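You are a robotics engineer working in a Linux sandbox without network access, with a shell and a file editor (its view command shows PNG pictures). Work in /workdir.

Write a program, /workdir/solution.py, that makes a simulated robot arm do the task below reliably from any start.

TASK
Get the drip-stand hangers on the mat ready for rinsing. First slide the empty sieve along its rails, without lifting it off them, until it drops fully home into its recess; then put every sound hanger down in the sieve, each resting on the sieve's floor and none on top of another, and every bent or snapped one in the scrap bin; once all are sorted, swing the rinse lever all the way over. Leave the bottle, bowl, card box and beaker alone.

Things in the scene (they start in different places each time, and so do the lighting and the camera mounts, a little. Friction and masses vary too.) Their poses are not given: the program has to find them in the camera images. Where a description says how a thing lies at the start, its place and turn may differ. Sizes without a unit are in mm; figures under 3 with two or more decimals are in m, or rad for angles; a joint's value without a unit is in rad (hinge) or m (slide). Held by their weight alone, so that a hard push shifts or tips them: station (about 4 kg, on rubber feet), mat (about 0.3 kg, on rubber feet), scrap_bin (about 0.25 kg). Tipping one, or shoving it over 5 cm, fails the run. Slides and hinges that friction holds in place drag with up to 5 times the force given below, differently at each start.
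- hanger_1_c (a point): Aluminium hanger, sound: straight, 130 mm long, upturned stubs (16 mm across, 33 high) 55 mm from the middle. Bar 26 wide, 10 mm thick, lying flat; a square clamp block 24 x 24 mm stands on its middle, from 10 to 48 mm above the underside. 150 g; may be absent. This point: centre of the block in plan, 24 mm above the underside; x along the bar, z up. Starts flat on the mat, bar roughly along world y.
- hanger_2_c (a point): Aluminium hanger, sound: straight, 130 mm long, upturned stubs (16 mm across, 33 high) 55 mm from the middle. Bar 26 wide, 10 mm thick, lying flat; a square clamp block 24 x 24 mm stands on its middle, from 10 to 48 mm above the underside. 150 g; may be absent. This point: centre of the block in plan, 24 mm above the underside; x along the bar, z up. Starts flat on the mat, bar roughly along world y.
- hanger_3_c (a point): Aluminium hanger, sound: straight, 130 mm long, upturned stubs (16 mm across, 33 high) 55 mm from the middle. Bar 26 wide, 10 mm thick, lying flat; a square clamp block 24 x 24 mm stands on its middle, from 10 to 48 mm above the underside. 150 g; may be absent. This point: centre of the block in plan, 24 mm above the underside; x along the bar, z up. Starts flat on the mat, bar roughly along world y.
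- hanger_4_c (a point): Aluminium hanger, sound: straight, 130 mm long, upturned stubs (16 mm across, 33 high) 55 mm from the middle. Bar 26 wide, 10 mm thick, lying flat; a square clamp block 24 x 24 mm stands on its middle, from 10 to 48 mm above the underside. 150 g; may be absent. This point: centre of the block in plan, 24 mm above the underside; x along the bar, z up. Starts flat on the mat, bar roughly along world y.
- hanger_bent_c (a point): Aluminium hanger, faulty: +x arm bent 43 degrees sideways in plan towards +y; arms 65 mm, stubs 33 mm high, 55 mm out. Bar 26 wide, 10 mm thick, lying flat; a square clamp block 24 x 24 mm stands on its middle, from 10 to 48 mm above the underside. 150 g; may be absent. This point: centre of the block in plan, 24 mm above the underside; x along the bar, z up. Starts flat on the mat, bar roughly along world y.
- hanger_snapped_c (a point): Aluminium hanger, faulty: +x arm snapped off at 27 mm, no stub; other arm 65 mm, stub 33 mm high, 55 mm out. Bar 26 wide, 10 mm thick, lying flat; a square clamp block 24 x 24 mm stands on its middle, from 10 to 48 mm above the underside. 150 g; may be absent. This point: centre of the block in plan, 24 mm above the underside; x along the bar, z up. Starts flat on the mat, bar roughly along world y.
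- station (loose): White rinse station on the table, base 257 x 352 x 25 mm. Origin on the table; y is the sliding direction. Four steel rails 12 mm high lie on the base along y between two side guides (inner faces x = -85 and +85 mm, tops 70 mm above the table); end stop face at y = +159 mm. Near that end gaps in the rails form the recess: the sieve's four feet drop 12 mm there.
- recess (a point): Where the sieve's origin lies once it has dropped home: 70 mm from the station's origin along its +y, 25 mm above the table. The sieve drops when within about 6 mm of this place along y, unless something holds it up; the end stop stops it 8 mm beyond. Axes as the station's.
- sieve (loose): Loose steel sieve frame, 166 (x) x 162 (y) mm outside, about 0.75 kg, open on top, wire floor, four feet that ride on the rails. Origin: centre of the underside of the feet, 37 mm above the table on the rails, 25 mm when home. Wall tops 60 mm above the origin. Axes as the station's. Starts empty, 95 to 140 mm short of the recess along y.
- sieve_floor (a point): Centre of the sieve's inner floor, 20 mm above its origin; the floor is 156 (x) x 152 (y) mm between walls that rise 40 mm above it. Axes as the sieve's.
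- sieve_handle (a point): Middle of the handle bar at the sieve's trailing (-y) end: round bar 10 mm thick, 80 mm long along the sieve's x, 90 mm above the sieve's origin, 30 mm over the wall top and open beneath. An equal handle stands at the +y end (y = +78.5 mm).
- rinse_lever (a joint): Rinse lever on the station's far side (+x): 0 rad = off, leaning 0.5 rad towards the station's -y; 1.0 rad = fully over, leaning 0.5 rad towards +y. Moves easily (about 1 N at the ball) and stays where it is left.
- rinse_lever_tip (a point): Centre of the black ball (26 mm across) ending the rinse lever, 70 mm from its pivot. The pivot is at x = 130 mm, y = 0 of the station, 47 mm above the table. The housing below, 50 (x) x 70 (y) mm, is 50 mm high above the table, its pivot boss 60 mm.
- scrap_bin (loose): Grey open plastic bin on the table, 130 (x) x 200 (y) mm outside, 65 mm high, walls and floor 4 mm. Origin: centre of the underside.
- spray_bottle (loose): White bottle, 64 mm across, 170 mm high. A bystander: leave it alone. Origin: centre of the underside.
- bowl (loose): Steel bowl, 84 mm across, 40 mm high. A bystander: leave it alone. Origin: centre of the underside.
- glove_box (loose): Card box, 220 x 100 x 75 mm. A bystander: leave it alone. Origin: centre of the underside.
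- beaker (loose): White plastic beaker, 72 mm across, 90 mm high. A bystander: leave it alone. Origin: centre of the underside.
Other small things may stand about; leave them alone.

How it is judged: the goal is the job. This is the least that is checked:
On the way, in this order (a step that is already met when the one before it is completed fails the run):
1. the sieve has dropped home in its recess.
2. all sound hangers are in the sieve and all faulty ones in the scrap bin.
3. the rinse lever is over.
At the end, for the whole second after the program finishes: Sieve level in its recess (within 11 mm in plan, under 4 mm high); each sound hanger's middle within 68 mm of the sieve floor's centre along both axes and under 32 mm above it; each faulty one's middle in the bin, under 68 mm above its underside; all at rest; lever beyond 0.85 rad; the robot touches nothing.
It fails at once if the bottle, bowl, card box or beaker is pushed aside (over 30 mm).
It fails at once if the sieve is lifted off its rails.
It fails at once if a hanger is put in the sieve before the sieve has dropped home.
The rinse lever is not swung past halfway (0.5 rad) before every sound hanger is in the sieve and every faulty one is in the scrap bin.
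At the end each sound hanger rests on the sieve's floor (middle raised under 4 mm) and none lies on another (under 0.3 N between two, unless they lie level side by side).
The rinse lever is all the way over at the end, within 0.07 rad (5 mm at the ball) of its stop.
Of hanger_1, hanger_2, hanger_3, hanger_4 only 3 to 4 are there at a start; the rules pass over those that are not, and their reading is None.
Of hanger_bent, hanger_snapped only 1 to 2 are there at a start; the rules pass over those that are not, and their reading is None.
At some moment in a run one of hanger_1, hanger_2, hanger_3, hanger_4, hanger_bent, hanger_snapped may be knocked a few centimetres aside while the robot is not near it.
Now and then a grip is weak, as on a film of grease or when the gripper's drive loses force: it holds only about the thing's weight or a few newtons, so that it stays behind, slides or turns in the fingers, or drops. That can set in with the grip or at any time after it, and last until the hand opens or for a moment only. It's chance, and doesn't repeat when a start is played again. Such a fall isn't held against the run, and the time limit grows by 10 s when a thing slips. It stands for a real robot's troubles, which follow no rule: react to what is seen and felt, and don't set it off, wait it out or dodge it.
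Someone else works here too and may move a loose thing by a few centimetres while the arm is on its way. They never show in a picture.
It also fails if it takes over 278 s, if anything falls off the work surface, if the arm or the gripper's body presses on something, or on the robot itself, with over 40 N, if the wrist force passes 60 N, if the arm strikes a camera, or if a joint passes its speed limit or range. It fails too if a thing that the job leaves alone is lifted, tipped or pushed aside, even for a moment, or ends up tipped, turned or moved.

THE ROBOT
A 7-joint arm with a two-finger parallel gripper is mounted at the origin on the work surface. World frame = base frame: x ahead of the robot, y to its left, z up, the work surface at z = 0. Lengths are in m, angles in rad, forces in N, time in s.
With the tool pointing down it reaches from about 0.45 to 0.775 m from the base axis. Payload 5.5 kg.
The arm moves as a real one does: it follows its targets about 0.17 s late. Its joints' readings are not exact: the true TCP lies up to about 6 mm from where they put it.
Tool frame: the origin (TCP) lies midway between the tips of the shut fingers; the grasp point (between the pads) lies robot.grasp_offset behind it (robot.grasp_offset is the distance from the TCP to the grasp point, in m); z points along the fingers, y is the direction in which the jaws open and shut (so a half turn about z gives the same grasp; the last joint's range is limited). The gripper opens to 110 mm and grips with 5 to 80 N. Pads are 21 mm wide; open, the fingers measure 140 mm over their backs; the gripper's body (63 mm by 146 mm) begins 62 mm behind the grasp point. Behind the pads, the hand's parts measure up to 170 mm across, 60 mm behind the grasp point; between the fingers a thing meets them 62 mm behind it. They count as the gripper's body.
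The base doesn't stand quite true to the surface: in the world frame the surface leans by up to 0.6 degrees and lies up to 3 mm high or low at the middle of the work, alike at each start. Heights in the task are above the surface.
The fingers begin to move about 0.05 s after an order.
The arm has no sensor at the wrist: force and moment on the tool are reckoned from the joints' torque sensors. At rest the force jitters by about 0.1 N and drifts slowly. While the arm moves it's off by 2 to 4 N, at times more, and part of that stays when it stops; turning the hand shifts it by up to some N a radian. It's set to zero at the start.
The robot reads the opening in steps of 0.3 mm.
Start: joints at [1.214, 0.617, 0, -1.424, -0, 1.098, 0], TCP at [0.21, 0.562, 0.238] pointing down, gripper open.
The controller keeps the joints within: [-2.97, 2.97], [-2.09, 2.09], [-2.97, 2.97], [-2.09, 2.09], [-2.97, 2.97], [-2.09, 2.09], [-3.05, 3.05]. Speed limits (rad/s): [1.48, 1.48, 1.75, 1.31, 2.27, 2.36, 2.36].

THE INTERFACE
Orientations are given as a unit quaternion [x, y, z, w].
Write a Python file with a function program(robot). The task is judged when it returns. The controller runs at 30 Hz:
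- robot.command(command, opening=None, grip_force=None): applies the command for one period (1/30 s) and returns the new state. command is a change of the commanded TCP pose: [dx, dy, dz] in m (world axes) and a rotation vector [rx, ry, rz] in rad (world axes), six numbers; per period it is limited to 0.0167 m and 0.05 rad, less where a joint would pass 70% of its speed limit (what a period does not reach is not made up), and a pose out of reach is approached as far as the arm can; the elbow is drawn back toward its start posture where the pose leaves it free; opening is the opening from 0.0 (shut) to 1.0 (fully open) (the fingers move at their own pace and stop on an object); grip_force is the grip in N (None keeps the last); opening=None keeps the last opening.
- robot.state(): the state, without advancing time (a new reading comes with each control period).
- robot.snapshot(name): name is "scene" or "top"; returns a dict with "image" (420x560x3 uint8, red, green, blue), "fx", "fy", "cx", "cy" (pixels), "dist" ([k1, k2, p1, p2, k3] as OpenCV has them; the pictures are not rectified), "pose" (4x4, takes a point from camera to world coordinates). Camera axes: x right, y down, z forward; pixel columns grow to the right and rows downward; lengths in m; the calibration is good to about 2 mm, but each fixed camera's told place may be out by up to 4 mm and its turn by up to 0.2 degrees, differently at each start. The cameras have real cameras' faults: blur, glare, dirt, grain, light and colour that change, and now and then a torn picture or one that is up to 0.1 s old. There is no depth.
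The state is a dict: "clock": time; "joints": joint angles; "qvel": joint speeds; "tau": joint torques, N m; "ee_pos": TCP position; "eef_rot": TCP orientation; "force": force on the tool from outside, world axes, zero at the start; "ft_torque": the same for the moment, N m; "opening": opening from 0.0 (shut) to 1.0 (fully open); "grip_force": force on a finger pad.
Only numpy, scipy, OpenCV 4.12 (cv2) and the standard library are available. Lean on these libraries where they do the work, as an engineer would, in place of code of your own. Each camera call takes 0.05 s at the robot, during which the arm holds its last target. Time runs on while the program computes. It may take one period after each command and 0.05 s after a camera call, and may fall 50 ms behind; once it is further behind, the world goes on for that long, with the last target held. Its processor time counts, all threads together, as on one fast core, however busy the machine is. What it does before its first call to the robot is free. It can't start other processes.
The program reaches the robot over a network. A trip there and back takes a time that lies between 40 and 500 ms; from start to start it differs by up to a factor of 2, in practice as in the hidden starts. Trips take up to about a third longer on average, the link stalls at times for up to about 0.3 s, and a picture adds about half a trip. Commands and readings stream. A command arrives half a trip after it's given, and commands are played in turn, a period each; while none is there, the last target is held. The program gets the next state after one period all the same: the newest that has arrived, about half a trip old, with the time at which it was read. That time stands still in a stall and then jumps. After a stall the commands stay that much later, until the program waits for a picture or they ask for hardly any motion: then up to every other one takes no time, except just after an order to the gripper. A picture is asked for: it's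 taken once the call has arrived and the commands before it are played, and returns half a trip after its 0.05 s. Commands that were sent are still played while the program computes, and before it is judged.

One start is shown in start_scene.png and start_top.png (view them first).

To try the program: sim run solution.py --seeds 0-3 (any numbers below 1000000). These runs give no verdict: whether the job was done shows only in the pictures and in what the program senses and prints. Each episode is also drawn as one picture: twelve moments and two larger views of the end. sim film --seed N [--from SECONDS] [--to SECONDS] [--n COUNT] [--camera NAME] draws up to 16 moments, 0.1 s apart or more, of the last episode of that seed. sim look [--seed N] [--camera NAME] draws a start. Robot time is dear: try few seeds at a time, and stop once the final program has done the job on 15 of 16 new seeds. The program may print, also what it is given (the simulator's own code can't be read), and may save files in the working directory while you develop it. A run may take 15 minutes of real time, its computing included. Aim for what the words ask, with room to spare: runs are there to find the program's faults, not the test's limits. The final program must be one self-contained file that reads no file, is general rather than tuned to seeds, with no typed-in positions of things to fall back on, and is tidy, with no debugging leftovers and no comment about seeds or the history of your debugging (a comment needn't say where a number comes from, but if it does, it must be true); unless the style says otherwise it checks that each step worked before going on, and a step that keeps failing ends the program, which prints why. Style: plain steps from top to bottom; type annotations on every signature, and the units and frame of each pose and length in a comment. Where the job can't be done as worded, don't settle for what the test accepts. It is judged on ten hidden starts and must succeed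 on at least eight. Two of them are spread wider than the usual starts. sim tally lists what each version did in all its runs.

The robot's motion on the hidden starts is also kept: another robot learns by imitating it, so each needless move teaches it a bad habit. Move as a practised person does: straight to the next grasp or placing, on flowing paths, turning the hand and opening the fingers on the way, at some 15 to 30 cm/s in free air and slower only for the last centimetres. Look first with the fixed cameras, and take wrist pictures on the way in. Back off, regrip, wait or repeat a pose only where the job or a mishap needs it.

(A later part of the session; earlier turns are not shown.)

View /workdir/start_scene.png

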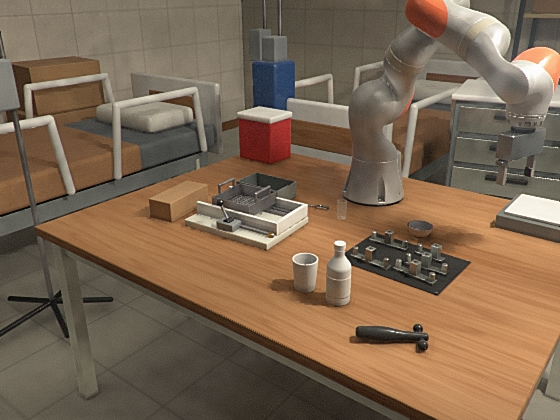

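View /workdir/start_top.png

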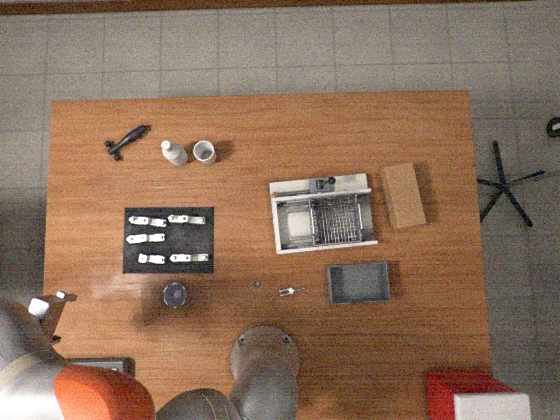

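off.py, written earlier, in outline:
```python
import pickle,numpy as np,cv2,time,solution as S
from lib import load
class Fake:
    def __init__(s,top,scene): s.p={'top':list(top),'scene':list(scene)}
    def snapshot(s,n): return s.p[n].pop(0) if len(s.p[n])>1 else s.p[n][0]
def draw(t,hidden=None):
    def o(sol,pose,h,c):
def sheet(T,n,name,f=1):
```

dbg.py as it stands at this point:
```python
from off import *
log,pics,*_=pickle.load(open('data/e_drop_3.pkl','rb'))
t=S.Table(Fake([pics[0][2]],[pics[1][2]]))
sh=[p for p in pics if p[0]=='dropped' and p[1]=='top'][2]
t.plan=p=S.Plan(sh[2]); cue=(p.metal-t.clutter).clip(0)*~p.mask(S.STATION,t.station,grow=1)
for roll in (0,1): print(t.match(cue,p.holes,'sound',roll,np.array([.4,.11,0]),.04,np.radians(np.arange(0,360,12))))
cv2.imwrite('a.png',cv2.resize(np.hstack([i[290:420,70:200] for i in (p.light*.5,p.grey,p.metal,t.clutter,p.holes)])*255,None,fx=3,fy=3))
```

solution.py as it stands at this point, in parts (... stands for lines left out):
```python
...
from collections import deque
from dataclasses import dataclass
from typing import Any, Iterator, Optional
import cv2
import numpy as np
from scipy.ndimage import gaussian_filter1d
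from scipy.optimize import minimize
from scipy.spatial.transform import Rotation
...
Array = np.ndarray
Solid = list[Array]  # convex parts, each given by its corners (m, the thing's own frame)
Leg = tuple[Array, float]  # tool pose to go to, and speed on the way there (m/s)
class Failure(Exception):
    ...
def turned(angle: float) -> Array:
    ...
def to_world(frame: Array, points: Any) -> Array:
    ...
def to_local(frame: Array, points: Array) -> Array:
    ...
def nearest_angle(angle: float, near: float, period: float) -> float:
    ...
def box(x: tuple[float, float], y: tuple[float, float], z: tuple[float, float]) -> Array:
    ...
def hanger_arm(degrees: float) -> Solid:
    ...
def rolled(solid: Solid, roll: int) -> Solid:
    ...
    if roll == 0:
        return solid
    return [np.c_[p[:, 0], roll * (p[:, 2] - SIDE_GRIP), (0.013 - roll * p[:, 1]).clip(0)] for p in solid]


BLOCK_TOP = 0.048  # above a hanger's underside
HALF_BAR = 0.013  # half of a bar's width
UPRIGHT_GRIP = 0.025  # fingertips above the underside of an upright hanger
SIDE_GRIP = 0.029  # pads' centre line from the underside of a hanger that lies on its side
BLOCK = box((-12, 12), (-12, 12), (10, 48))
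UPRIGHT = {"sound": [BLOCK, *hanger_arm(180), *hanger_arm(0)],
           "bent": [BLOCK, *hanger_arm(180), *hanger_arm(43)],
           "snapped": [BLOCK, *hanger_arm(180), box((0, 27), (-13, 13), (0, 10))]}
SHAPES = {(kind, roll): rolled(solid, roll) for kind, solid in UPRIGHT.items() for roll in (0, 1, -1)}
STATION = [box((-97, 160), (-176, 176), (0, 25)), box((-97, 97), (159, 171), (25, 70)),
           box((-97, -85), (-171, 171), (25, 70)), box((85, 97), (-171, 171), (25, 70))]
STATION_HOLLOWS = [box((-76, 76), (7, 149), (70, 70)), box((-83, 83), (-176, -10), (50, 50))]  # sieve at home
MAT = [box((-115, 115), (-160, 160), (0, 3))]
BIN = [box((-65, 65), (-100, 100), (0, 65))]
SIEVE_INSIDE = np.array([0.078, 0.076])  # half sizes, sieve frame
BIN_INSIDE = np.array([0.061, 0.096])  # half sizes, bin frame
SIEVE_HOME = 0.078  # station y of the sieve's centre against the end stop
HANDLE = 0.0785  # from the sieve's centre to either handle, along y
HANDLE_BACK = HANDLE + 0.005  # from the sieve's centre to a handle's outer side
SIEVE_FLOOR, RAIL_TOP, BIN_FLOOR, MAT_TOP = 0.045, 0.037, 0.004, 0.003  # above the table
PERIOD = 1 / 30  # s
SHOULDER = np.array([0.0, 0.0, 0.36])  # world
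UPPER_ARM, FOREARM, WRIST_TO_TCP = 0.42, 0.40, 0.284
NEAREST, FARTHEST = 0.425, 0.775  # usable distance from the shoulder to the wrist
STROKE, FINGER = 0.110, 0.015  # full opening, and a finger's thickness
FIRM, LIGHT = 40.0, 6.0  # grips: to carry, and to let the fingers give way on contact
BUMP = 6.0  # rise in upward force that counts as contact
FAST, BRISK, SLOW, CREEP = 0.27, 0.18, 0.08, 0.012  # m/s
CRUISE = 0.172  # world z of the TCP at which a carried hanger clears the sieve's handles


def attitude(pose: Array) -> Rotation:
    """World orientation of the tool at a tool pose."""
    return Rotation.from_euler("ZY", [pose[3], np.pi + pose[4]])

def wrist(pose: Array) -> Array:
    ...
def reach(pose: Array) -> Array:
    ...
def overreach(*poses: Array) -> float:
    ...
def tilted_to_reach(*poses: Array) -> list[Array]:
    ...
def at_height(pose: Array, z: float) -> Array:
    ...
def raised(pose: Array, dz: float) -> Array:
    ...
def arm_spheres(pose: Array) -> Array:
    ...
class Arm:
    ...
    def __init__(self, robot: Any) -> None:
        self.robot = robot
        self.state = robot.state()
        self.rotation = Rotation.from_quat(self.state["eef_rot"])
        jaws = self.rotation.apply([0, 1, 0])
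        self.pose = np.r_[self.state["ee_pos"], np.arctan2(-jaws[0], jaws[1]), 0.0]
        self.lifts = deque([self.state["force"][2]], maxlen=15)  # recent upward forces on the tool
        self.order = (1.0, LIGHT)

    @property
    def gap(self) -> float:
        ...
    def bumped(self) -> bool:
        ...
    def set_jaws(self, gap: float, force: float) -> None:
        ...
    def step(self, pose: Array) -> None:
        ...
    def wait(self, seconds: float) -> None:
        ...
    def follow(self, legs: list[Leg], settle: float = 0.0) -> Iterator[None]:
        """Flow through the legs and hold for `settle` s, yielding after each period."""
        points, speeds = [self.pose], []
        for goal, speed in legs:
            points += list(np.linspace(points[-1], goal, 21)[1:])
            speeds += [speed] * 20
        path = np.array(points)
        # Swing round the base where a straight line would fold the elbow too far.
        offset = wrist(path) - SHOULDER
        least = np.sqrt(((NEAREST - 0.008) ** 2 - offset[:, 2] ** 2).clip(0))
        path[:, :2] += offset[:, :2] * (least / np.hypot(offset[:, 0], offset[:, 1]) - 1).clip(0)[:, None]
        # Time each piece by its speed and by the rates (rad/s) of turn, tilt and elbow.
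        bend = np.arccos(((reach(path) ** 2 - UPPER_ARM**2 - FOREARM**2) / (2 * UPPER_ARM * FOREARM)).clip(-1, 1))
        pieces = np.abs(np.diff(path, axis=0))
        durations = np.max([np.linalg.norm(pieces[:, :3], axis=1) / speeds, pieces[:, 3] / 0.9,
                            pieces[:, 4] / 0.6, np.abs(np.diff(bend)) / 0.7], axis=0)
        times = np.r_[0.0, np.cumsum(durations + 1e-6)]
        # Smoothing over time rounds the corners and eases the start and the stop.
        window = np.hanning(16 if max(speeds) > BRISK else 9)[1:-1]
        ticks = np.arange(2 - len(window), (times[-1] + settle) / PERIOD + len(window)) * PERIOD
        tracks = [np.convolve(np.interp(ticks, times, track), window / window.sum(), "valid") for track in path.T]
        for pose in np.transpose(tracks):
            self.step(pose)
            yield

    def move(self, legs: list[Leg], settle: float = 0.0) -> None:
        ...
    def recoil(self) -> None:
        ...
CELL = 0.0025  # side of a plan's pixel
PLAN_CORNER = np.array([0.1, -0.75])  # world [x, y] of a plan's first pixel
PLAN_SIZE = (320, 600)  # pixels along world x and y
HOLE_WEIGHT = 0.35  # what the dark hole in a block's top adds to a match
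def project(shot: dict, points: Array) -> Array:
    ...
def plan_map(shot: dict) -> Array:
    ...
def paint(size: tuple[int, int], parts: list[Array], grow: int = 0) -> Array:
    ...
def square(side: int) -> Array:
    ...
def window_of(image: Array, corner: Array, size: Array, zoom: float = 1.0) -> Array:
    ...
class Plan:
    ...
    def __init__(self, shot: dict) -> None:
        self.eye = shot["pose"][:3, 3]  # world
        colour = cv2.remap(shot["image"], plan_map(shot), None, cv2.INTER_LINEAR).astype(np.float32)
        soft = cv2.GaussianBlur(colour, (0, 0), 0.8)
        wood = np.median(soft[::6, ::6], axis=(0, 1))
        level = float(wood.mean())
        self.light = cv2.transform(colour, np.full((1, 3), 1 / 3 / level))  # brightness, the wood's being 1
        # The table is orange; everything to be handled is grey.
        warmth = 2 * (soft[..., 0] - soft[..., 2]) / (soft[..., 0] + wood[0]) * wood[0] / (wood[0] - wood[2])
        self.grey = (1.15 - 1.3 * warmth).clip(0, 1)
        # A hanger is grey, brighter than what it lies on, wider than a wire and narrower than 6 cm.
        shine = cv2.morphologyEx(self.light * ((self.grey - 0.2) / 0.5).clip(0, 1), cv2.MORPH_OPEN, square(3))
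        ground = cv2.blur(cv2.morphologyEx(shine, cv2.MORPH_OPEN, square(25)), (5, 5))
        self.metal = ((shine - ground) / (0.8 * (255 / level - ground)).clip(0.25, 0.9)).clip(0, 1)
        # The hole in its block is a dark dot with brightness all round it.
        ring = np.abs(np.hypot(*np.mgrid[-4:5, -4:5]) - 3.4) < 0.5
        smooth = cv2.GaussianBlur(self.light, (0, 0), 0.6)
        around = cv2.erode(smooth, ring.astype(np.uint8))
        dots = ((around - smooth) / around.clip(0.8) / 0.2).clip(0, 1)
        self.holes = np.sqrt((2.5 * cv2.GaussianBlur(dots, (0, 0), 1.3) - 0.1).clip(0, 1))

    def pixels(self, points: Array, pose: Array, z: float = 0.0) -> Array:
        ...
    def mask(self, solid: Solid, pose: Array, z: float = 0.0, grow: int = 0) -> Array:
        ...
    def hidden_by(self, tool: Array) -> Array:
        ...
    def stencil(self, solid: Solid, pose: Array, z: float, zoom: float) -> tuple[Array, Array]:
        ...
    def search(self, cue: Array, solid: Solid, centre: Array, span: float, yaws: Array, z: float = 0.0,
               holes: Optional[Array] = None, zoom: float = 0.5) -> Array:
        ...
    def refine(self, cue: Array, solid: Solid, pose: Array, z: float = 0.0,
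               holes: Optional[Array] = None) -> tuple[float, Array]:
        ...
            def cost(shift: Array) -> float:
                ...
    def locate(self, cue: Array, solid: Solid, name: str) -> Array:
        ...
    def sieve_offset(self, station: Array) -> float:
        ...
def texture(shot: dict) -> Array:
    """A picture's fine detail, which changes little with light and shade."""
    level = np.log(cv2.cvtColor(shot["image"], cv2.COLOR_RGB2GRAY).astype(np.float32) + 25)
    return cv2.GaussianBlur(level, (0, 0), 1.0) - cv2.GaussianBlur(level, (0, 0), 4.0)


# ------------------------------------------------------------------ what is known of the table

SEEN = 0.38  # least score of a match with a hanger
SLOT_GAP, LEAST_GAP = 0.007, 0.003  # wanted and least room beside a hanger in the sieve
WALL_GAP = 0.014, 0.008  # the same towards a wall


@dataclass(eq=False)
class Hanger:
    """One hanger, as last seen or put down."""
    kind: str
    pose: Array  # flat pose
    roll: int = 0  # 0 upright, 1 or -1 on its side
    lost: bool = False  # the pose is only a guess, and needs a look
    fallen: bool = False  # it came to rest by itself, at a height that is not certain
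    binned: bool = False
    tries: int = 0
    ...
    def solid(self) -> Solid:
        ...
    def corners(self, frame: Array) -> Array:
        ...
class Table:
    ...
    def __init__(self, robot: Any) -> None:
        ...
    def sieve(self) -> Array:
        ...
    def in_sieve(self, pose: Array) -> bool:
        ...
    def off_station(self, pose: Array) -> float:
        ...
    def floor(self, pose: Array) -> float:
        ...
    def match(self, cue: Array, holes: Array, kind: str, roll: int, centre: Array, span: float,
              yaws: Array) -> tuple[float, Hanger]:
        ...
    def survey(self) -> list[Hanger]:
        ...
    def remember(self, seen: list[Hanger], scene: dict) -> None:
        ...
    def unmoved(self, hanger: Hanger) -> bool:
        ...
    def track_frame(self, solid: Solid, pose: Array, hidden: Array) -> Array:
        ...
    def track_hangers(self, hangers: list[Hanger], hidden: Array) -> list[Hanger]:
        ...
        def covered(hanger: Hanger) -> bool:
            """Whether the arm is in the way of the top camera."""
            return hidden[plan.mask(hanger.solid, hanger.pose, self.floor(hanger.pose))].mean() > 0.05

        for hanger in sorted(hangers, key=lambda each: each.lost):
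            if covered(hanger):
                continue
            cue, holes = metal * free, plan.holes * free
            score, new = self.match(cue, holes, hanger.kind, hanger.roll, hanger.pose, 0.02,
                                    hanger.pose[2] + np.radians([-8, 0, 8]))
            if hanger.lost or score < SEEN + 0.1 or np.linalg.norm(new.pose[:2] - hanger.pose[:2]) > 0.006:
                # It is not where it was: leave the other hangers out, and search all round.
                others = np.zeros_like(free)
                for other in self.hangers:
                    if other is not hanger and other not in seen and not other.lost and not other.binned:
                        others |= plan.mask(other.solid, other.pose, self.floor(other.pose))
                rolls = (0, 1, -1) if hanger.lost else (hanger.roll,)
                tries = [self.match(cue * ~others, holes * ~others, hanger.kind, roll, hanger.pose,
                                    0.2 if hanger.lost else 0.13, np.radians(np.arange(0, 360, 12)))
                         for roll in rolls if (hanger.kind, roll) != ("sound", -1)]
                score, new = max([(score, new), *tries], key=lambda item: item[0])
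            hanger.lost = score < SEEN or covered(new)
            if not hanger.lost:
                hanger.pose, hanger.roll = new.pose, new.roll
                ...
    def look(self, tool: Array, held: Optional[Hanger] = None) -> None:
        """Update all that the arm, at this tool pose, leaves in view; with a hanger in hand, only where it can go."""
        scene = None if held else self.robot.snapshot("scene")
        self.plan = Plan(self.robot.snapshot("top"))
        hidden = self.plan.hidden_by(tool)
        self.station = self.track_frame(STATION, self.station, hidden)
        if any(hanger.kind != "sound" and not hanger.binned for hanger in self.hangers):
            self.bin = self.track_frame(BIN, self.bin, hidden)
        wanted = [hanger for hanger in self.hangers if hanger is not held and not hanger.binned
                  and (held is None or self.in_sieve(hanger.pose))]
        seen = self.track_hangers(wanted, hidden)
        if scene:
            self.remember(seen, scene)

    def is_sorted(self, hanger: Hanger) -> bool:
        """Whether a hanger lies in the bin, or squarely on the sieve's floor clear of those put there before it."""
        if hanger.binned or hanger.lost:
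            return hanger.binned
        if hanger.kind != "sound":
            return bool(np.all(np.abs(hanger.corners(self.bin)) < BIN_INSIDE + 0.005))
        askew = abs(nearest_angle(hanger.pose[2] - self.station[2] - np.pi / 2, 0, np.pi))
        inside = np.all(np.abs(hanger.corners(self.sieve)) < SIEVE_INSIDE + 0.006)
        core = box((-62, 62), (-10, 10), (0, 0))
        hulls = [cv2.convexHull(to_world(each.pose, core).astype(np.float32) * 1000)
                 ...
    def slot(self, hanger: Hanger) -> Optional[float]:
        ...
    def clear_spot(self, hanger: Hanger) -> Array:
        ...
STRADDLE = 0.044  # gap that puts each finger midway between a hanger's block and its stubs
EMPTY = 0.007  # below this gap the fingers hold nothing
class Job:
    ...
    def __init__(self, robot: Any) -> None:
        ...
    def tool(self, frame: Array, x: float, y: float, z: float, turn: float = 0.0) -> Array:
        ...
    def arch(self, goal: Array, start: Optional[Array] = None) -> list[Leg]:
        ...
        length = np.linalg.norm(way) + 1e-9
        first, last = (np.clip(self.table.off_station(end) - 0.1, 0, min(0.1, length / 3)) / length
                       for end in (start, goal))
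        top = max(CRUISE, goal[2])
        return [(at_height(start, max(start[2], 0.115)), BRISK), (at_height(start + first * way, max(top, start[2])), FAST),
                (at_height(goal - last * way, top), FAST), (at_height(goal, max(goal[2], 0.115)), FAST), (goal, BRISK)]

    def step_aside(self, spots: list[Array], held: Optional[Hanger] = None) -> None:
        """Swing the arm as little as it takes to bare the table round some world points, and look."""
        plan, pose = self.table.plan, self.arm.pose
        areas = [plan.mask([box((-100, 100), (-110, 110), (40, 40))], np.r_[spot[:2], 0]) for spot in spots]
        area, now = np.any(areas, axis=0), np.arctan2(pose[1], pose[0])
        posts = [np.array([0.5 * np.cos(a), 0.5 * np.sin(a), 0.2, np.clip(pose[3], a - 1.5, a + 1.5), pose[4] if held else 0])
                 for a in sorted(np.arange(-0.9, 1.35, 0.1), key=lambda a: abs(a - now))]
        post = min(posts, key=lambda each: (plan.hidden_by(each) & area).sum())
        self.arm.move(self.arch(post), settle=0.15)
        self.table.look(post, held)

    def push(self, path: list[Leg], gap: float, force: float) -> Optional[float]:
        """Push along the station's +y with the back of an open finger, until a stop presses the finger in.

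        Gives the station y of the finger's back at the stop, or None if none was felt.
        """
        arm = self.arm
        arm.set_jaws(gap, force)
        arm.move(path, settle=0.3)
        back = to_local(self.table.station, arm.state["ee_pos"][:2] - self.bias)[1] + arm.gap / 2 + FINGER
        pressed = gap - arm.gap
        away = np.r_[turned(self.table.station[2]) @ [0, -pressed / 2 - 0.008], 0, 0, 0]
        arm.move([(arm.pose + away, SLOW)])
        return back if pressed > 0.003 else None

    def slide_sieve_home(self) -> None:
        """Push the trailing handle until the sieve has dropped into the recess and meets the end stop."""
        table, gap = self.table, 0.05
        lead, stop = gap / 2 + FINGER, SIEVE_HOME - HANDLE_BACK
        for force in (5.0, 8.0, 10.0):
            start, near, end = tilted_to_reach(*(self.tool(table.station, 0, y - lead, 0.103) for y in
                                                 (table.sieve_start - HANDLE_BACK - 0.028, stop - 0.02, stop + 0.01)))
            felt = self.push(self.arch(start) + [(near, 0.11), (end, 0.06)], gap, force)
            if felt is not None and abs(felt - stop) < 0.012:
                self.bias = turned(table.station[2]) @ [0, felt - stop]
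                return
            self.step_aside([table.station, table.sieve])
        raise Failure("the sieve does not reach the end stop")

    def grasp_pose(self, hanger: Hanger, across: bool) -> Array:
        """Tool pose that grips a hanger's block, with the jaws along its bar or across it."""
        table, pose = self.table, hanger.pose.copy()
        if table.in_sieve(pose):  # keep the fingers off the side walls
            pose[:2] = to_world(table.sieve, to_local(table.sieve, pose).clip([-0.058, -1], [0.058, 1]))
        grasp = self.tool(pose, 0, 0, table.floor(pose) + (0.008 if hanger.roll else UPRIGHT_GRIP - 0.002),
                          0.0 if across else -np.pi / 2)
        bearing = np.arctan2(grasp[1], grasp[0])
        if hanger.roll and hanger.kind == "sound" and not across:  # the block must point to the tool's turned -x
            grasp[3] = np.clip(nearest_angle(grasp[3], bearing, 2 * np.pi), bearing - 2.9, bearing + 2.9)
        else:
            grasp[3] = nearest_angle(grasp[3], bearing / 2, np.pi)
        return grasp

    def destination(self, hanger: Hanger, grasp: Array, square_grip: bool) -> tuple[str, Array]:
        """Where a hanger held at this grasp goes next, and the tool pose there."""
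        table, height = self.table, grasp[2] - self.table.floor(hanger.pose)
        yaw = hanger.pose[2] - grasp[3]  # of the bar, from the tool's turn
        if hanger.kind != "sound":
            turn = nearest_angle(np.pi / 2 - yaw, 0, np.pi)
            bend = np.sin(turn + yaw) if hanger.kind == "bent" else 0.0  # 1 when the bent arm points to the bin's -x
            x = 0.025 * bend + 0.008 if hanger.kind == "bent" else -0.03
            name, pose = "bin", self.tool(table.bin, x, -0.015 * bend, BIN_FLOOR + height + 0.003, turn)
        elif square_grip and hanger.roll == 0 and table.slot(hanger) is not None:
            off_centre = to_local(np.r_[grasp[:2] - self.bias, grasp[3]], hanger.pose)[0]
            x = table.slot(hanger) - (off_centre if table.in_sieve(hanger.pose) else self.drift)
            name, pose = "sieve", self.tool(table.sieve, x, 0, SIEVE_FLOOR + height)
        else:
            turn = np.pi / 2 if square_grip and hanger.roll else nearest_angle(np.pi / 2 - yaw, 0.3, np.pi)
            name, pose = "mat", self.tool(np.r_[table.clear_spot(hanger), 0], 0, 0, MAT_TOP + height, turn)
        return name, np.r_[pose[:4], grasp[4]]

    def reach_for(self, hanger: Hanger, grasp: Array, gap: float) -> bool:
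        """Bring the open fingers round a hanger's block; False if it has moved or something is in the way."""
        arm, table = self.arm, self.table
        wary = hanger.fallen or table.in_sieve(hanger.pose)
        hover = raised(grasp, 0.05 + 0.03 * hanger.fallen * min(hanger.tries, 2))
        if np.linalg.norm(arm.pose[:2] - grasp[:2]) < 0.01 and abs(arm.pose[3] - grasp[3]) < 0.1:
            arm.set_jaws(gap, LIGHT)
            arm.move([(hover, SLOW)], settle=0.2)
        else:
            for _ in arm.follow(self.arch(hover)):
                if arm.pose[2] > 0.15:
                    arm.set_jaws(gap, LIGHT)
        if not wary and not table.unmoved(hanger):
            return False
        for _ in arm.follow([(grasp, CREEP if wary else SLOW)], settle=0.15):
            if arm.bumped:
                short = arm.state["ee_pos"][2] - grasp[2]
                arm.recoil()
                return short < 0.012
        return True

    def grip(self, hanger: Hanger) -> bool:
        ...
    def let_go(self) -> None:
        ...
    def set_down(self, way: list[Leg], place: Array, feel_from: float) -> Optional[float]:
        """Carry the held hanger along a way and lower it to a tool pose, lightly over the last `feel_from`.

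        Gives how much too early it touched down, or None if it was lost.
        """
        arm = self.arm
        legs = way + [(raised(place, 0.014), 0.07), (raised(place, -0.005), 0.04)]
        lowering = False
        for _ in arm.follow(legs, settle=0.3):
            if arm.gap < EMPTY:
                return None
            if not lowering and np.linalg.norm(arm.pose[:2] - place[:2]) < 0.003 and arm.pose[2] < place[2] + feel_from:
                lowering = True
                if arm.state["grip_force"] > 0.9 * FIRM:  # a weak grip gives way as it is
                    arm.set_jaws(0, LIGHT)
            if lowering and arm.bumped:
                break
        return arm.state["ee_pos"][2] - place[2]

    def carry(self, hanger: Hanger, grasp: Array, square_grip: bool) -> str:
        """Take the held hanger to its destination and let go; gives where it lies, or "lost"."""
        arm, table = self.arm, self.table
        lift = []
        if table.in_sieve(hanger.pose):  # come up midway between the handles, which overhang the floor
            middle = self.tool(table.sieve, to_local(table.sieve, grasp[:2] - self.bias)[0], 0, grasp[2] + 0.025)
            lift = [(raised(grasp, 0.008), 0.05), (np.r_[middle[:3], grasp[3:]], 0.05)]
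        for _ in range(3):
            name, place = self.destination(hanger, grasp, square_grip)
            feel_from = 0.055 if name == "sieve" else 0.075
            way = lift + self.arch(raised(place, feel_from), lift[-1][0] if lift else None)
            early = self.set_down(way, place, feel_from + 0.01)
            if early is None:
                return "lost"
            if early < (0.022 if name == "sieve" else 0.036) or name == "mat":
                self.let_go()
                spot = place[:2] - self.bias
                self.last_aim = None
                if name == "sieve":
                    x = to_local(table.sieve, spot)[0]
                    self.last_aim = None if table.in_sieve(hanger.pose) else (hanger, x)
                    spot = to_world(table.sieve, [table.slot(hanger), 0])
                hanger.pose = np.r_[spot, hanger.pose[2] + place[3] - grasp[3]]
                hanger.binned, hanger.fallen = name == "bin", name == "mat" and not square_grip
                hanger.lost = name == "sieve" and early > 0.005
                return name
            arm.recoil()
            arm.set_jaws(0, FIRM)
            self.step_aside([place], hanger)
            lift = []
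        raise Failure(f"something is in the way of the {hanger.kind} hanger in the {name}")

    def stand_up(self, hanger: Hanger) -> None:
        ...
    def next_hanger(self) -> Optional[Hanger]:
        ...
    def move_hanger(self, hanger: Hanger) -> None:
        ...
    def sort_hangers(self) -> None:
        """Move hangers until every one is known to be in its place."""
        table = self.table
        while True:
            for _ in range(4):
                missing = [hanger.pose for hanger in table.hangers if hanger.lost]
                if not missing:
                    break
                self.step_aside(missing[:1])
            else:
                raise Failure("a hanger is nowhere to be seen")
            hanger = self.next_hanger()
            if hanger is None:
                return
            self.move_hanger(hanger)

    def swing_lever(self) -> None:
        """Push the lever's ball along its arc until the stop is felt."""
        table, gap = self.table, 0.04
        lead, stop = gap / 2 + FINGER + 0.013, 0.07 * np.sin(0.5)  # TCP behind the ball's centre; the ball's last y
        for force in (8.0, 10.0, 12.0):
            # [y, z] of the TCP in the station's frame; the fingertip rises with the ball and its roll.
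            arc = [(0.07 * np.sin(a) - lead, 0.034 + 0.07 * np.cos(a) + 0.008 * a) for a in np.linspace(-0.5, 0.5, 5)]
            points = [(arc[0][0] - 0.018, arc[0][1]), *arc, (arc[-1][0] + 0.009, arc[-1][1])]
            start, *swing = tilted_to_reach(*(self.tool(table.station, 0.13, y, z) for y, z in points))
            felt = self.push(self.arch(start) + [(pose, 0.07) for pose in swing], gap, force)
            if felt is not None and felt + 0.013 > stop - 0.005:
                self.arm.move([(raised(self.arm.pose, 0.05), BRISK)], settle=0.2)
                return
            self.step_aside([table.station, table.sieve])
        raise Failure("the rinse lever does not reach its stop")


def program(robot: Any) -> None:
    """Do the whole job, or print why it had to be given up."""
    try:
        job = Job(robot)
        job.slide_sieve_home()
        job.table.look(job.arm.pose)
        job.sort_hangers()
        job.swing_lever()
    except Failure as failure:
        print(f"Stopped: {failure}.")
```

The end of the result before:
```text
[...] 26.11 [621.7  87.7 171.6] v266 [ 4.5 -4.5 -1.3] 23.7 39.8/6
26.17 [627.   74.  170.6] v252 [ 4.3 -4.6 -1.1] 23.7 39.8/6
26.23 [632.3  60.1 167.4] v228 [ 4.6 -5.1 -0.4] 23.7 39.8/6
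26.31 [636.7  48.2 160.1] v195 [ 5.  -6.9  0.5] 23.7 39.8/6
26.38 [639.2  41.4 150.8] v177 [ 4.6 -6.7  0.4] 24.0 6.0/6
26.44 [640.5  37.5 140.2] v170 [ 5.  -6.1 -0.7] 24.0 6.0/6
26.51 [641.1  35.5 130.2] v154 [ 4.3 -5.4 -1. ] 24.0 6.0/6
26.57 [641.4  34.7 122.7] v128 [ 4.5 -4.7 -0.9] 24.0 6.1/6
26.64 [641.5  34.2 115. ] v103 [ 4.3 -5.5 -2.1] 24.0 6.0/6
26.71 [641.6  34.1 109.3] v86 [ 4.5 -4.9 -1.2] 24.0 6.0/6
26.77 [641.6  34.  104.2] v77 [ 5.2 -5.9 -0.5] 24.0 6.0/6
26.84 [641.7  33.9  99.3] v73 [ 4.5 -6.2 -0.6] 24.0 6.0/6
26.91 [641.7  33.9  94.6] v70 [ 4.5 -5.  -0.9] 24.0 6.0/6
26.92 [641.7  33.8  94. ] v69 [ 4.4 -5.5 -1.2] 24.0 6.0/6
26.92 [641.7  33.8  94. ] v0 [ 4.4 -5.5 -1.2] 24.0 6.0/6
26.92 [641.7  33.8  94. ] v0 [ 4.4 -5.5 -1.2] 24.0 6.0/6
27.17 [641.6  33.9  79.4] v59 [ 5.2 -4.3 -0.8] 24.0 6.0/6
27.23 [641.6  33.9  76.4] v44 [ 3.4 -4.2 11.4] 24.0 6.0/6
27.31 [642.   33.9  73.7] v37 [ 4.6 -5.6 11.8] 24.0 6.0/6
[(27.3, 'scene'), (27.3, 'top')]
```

```bash
cd /workdir; cat > dbg.py <<'E'
from off import *
log,pics,st=pickle.load(open('runs/0.pkl','rb'))
tops=[p for p in pics if p[1]=='top']; print([round(p[0],1) for p in tops])
t=S.Table(Fake([p[2] for p in tops[:3]],[pics[0][2]]))
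T=[]
for p in tops:
    if 39<p[0]<43 or 52<p[0]<55:
        t.plan=S.Plan(p[2]); t.hangers=[S.Hanger('sound',np.array([.644,.039,1.52])),S.Hanger('sound',np.array([.61,.04,1.52]))]
        h=t.plan.hidden_by(p[3]); T.append(draw(t,h)); T.append(cv2.resize(cv2.cvtColor((t.plan.metal*255).astype(np.uint8),8)[100:530,30:280].transpose(1,0,2)[::-1,::-1].copy(),None,fx=2,fy=2))
        print(p[0],[(t.match(t.plan.metal,t.plan.holes,'sound',0,x.pose,.02,x.pose[2]+np.radians([-8,0,8]))[0]) for x in t.hangers])
sheet(T,2,'a.png')
E
python3 dbg.py
```

View /workdir/a.png

```text
[0, 0, 0, 7.7, 12.5, 18.1, 23.8, 27.3, 30.0, 33.6, 37.6, 41.5, 43.5, 46.2, 49.8, 54.3, 56.5, 59.6]
41.55 [np.float64(0.379242479801178), np.float64(0.32639622688293457)]
54.3 [np.float64(0.44940388202667236), np.float64(0.37459102272987366)]
```

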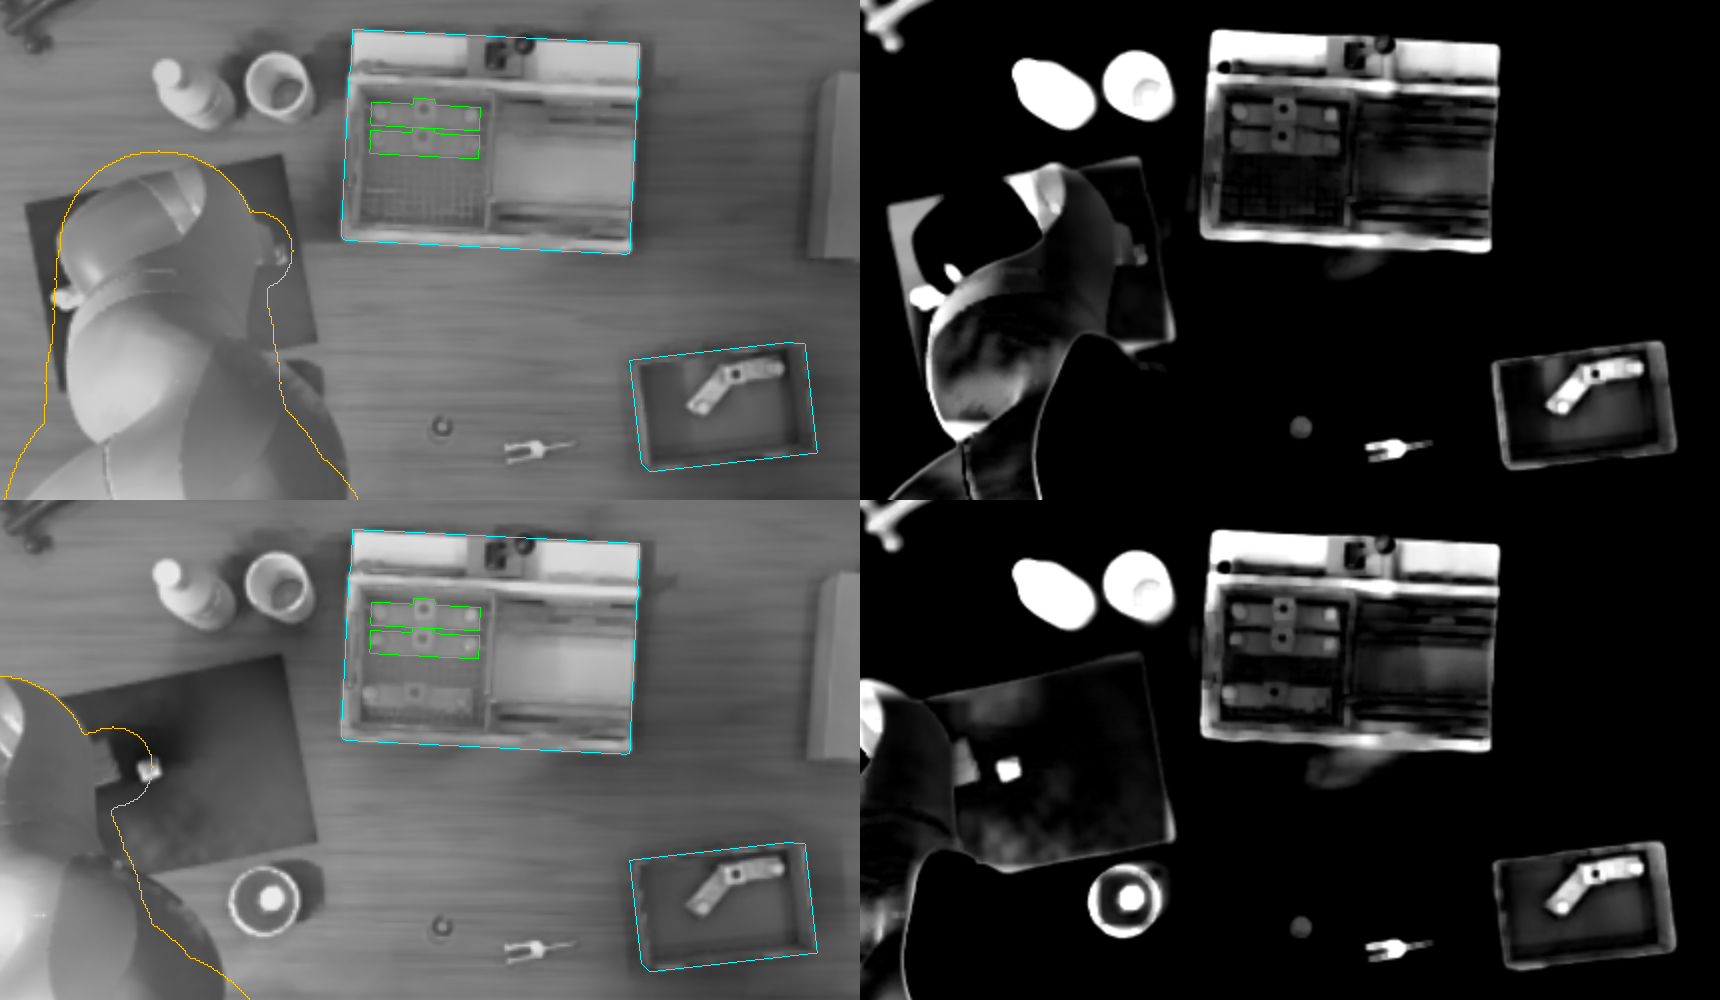

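```bash
cd /workdir; python3 - <<'E'
s=open('solution.py').read()
def R(a,b):
    global s
    assert a in s,a
    s=s.replace(a,b)
R('''((self.grey - 0.2) / 0.5).clip(0, 1), cv2''','''((self.grey - 0.2) / 0.6).clip(0, 1), cv2''')
R('''        ground = cv2.blur(cv2.morphologyEx(shine, cv2.MORPH_OPEN, square(25)), (5, 5))
        self.metal = ((shine - ground) / (0.8 * (255 / level - ground)).clip(0.25, 0.9)).clip(0, 1)
''','''        rise = shine - cv2.blur(cv2.morphologyEx(shine, cv2.MORPH_OPEN, square(25)), (5, 5))
        self.metal = (rise / cv2.dilate(cv2.GaussianBlur(rise, (0, 0), 2.0), square(13)).clip(0.4)).clip(0, 1)
''')
R("around.clip(0.8) / 0.2)","around.clip(0.8) / 0.17)")
a=s.index("            if hanger.lost or score < SEEN + 0.1"); b=s.index("                # It is not where")
s=s[:a]+'''            stayed = not hanger.lost and np.linalg.norm(new.pose[:2] - hanger.pose[:2]) < 0.007
            score += 0.12 * stayed
            if not stayed or score < SEEN + 0.25:
'''+s[b:]
R("# It is not where it was: leave","# It may have moved: leave")
R('''        self.plan = Plan(self.robot.snapshot("top"))
        hidden = self.plan.hidden_by(tool)
        self.station = self.track_frame(STATION, self.station, hidden)
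        if any(hanger.kind != "sound" and not hanger.binned for hanger in self.hangers):
            self.bin = self.track_frame(BIN, self.bin, hidden)
        wanted = [hanger for hanger in self.hangers if hanger is not held and not hanger.binned
                  and (held is None or self.in_sieve(hanger.pose))]
        seen = self.track_hangers(wanted, hidden)
        if scene:
            self.remember(seen, scene)
''','''        wanted = [hanger for hanger in self.hangers if hanger is not held and not hanger.binned
                  and (held is None or self.in_sieve(hanger.pose))]
        for _ in range(2):  # a picture may be torn or washed out, so a change is confirmed by a second one
            before = np.array([self.station] + [hanger.pose for hanger in wanted])
            self.plan = Plan(self.robot.snapshot("top"))
            hidden = self.plan.hidden_by(tool)
            self.station = self.track_frame(STATION, self.station, hidden)
            if any(hanger.kind != "sound" and not hanger.binned for hanger in self.hangers):
                self.bin = self.track_frame(BIN, self.bin, hidden)
            seen = self.track_hangers(wanted, hidden)
            shifts = np.abs([self.station] + [hanger.pose for hanger in wanted] - before)[:, :2]
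            if shifts.max() < 0.007 and not any(hanger.lost for hanger in wanted):
                break
        if scene:
            self.remember(seen, scene)
''')
R("hanger.pose, hanger.roll = new.pose, new.roll","hanger.pose, hanger.roll, hanger.doubtful = new.pose, new.roll, False")
R('''    binned: bool = False
''','''    doubtful: bool = False  # it touched down early, and has not been seen since
    binned: bool = False
''')
R('''hanger.lost = name == "sieve" and early > 0.005''','''hanger.doubtful = name == "sieve" and early > 0.007''')
R('''            hanger = self.next_hanger()
            if hanger is None:
                return
            self.move_hanger(hanger)
''','''            hanger, doubtful = self.next_hanger(), [each for each in table.hangers if each.doubtful]
            if hanger is not None:
                self.move_hanger(hanger)
            elif doubtful:
                doubtful[0].lost = True
            else:
                return
''')
# queued legs
R('''        self.order = (1.0, LIGHT)
''','''        self.order = (1.0, LIGHT)
        self.way_out: list[Leg] = []  # legs with which the next move must begin
''')
R('''        for goal, speed in legs:
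            points += list(np.linspace(points[-1], goal, 21)[1:])
            speeds += [speed] * 20
        path = np.array(points)
''','''        for goal, speed in self.way_out + legs:
            points += list(np.linspace(points[-1], goal, 21)[1:])
            speeds += [speed] * 20
        path, self.way_out = np.array(points), []
''')
a=s.index("    def arch("); b=s.index("    def step_aside")
s=s[:a]+'''    def arch(self, goal: Array) -> list[Leg]:
        """Legs up, over everything and down to a tool pose; away from the station the corners are cut."""
        start = self.arm.way_out[-1][0] if self.arm.way_out else self.arm.pose
        length = np.linalg.norm(goal[:2] - start[:2]) + 1e-9
        heading = np.r_[goal[:2] - start[:2], 0, 0, 0] / length
        first, last = (np.clip(self.table.off_station(end) - 0.1, 0, min(0.1, length / 3)) for end in (start, goal))
        top = max(CRUISE, goal[2])
        legs = [(at_height(start, max(start[2], 0.115)), BRISK),
                (at_height(start + first * heading, max(top, start[2])), FAST)]
        if last > 0:
            return legs + [(at_height(goal - last * heading, top), FAST),
                           (at_height(goal, max(goal[2], 0.115)), FAST), (goal, BRISK)]
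        # By the station, brake before turning down, so that the lagging arm comes straight in past the handles.
        return legs + [(at_height(goal - min(0.022, length) * heading, top), FAST),
                       (at_height(goal, top), 0.12), (goal, 0.15)]

'''+s[b:]
R("CRUISE = 0.172 ","CRUISE = 0.176 ")
R('''        arm.move([(arm.pose + away, SLOW)])
''','''        arm.way_out = [(arm.pose + away, 0.12)]
''')
R("[0, -pressed / 2 - 0.008]","[0, -pressed / 2 - 0.014]")
R("stop - 0.02, stop + 0.01)","stop - 0.02, stop + 0.009)")
R("self.arm.move([(raised(self.arm.pose, 0.05), BRISK)], settle=0.2)","self.arm.move([(raised(self.arm.way_out[-1][0], 0.05), BRISK)], settle=0.2)")
R('''        job.table.look(job.arm.pose)
''','')
R('''        lift = []
        if table.in_sieve''','''        if table.in_sieve''')
R("lift = [(raised(grasp, 0.008), 0.05), (np.r_[middle[:3], grasp[3:]], 0.05)]","arm.way_out = [(raised(grasp, 0.008), 0.05), (np.r_[middle[:3], grasp[3:]], 0.05)]")
R('''            way = lift + self.arch(raised(place, feel_from), lift[-1][0] if lift else None)
            early = self.set_down(way, place, feel_from + 0.01)
''','''            early = self.set_down(self.arch(raised(place, feel_from)), place, feel_from + 0.005)
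''')
R('''            self.step_aside([place], hanger)
            lift = []
''','''            self.step_aside([place], hanger)
''')
R("CREEP if wary else SLOW)], settle=0.15)","CREEP if wary else SLOW)], settle=0.22)")
R("UPRIGHT_GRIP - 0.002","UPRIGHT_GRIP")
R("UPRIGHT_GRIP = 0.025","UPRIGHT_GRIP = 0.023")
R("(raised(place, -0.005), 0.04)","(raised(place, -0.003), 0.04)")
open('solution.py','w').write(s)
E
python3 dbg.py; python3 off.py | awk '{print}' | cut -c1-120 | awk 'NR%5==1 || /LOST|too/ || $1==5 || $1==13 || $1==0'; python3 rep.py | grep -v scene | grep "data\|dropped\|end\|LOST"
```

```text
[0, 0, 0, 7.7, 12.5, 18.1, 23.8, 27.3, 30.0, 33.6, 37.6, 41.5, 43.5, 46.2, 49.8, 54.3, 56.5, 59.6]
41.55 [np.float64(0.534636378288269), np.float64(0.4664694368839264)]
54.3 [np.float64(0.6727420091629028), np.float64(0.5818005800247192)]
0 0.45 -29 be+1:0.92 so+1:0.92 so+1:0.88 so+1:0.89 so+1:0.89 | rest [0.19]
0 0.35 -29 be+1:0.92 so+1:0.92 so+1:0.88 so+1:0.89 so+1:0.89 | rest [0.19]
0 0.41 -29 so+1:0.93 be+1:0.91 so+1:0.89 so+1:0.89 so+1:0.90 | rest [0.19]
0 0.41 -29 be+1:0.92 so+1:0.92 so+1:0.89 so+1:0.89 so+1:0.89 | rest [0.19]
0 0.46 -30 so+1:0.74 so+1:0.76 so+1:0.62 so+1:0.64 be+1:0.61 | rest [0.2]
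1 0.40 -51 be+1:0.92 so+1:0.87 so+1:0.97 so+1:0.86 so+1:0.84 | rest [0.37]
2 0.45 -36 so+1:0.89 so+1:0.77 sn+1:0.87 so+1:0.66 | rest [0.22]
3 0.39 -50 be+1:0.88 so+1:0.88 so+1:0.89 so+1:0.87 sn+1:0.80 | rest [0.3]
4 0.38 -54 so+1:0.93 be+1:0.93 so+1:0.91 so+1:0.95 so+1:0.87 sn+1:0.91 | rest []
5 0.43 -51 be+1:0.89 so+1:0.88 so+1:0.89 so+1:0.69 so+1:0.59 | rest [0.35]
5 0.44 -51 so+1:0.88 so+1:0.89 be+1:0.88 so+1:0.68 so+1:0.59 | rest [0.35]
5 0.35 -51 be+1:0.89 so+1:0.88 so+1:0.89 so+1:0.69 so+1:0.59 | rest [0.35]
5 0.39 -51 be+1:0.89 so+1:0.88 so+1:0.89 so+1:0.69 so+1:0.59 | rest [0.35]
5 0.37 -51 be+1:0.88 so+1:0.88 so+1:0.90 so+1:0.68 so+1:0.59 | rest [0.35]
6 0.52 -41 so+1:0.94 so+1:0.94 so+1:0.97 so+1:0.91 sn+1:0.92 | rest [0.2]
7 0.47 -30 so+1:0.88 sn+1:0.95 so+1:0.87 so+1:0.88 so+1:0.87 | rest [0.22]
8 0.40 -30 so+1:0.94 be+1:0.89 so+1:0.89 so+1:0.90 so+1:0.88 sn+1:0.93 | rest []
9 0.35 -28 be+1:0.93 so+1:0.92 so+1:0.94 so+1:0.94 so+1:0.77 sn+1:0.69 | rest []
10 0.37 -62 so+1:0.96 be+1:0.94 so+1:0.88 so+1:0.94 so+1:0.95 | rest [0.28]
11 0.46 -27 be+1:1.00 so+1:0.95 so+1:0.85 so+1:0.91 | rest [0.24]
12 0.44 -60 so+1:0.97 so+1:1.00 so+1:0.94 sn+1:0.98 | rest [0.09]
13 0.34 -27 so+1:0.93 be+1:0.92 so+1:0.82 so+1:0.87 so+1:0.80 | rest [0.22]
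13 0.31 -27 so+1:0.93 be+1:0.92 so+1:0.87 so+1:0.81 so+1:0.79 | rest [0.33]
13 0.32 -27 be+1:0.92 so+1:0.92 so+1:0.81 so+1:0.86 so+1:0.79 | rest [0.31]
13 0.35 -27 so+1:0.93 be+1:0.92 so+1:0.81 so+1:0.87 so+1:0.79 | rest [0.29]
13 0.32 -27 be+1:0.89 so+1:0.87 so+1:0.70 so+1:0.61 so+1:0.61 | rest [0.34]
14 0.35 -68 so+1:0.92 so+1:0.91 so+1:0.89 sn+1:0.93 | rest [0.11]
15 0.48 -25 so+1:0.90 so+1:0.88 so+1:0.96 so+1:0.96 sn+1:0.94 | rest [0.17]
data/e_drop_0.pkl
  dropped  0.48s st0 bin0 so:0.89(0,0) be:0.91(0,-1) so:0.89(0,0) so:0.96(0,0) so:0.89(-1,-40) sn:0.90(0,-1)
  dropped  0.46s st0 bin0 so:0.88(0,0) be:0.94(0,0) so:0.92(0,-1) sor:0.63(-63,-79) so:0.88(0,0) sn:0.91(0,0)
  dropped  0.40s st0 bin0 so:0.89(1,0) be:0.93(0,0) so:0.83(39,-51) sor:0.64(0,0) so:0.88(0,0) sn:0.90(0,0)
  dropped  0.50s st0 bin0 so:0.87(0,0) be:0.93(0,0) so:0.83(0,0) sor:0.63(0,0) so:0.87(0,0) sn:0.98(-25,-16)
  dropped  0.48s st0 bin0 so:0.88(0,0) be:0.75(-4,-94) so:0.83(0,0) sor:0.63(0,0) so:0.87(0,0)
data/e_drop_1.pkl
  dropped  0.55s st0 bin0 so:0.91(0,0) be:0.83(0,0) so:0.93(0,0) so:0.88(0,0) soLOST:0.89(0,0) sn:0.92(0,-1)
  grip     0.07s st0 bin0 so:0.90(0,0) soLOST:0.89(0,0)
  dropped  0.56s st0 bin0 so:0.39(9,-86) be:0.83(0,0) so:0.93(0,0) so:0.93(0,-3) soLOST:0.89(0,0) sn:0.87(0,0)
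  grip     0.09s st0 bin0 so:0.91(0,-1) soLOST:0.89(0,0)
  dropped  0.68s st0 bin0 so:0.38(0,2) be:0.88(0,0) sor:0.64(-128,64) so:0.91(0,0) so:0.40(-67,-34) sn:0.88(0,0)
  dropped  0.70s st0 bin14 so:0.36(0,-2) be:0.86(0,0) sor:0.64(0,0) so:0.91(0,0) so:0.39(0,0) sn:0.69(-7,106)
  dropped  0.51s st0 bin0 so:0.37(0,0) ber:0.42(69,125) sor:0.64(0,0) so:0.91(0,0) so:0.39(0,0) sn:0.69(0,0)
data/e_drop_2.pkl
  dropped  0.34s st0 bin0 be:0.91(0,0) so:0.87(0,-1) so:0.83(22,-67) so:0.87(0,0) so:0.88(0,0) sn:0.85(0,-1)
  dropped  0.42s st0 bin0 be:0.94(0,0) so:0.60(-2,0) so:0.85(0,0) sor:0.55(-35,79) so:0.88(0,0) sn:0.86(-61,49)
  dropped  0.33s st0 bin4 be:0.90(0,0) sor:0.53(71,-61) so:0.86(0,0) sor:0.59(1,-6) so:0.90(0,0) sn:0.78(0,2)
  dropped  0.35s st0 bin0 be:0.97(1,-39) sor:0.53(0,0) so:0.85(0,0) sor:0.56(0,0) so:0.90(0,0) sn:0.79(0,0)
  dropped  0.40s st0 bin22 be:0.93(0,0) sor:0.53(0,0) so:0.86(0,0) sor:0.58(0,0) so:0.87(0,-1) snLOST:0.79(0,0)
data/e_drop_3.pkl
  dropped  0.26s st0 bin0 so:0.87(0,-23) be:0.94(0,0) so:0.78(0,0) so:0.80(0,0) so:0.79(0,1)
  dropped  0.31s st0 bin0 so:0.85(0,0) be:0.96(0,0) so:0.77(0,0) so:0.78(-3,-70) so:0.80(0,0)
  dropped  0.30s st0 bin0 so:0.88(0,0) be:0.92(0,0) so:0.78(0,-1) so:0.75(0,0) sor:0.56(-58,4)
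  dropped  0.34s st0 bin0 so:0.84(0,0) be:0.98(-3,-12) so:0.78(0,0) so:0.71(0,0) sor:0.57(0,0)
data/e_fill_0.pkl
  end      0.11s st0 bin0 so:0.73(0,0) sn:0.86(0,0) so:0.74(3,5) so:0.87(0,0)
data/e_fill_1.pkl
  dropped  0.28s st0 bin0 so:0.88(0,0) so:0.83(15,37) so:0.77(0,0) so:0.93(-1,1) sn:0.93(0,0)
data/e_fill_2.pkl
  end      0.21s st0 bin0 so:0.69(0,0) so:0.86(0,0) so:0.87(0,0) so:0.86(4,3) sn:0.94(0,0)
data/e_fill_3.pkl
  end      0.28s st0 bin0 so:0.81(0,0) so:0.94(0,0) be:0.96(22,-46) so:0.92(0,0) so:0.84(2,5)
data/e_fill_4.pkl
  end      0.11s st0 bin0 be:1.02(0,0) so:0.85(2,2) so:0.85(0,0) so:0.62(0,0)
```

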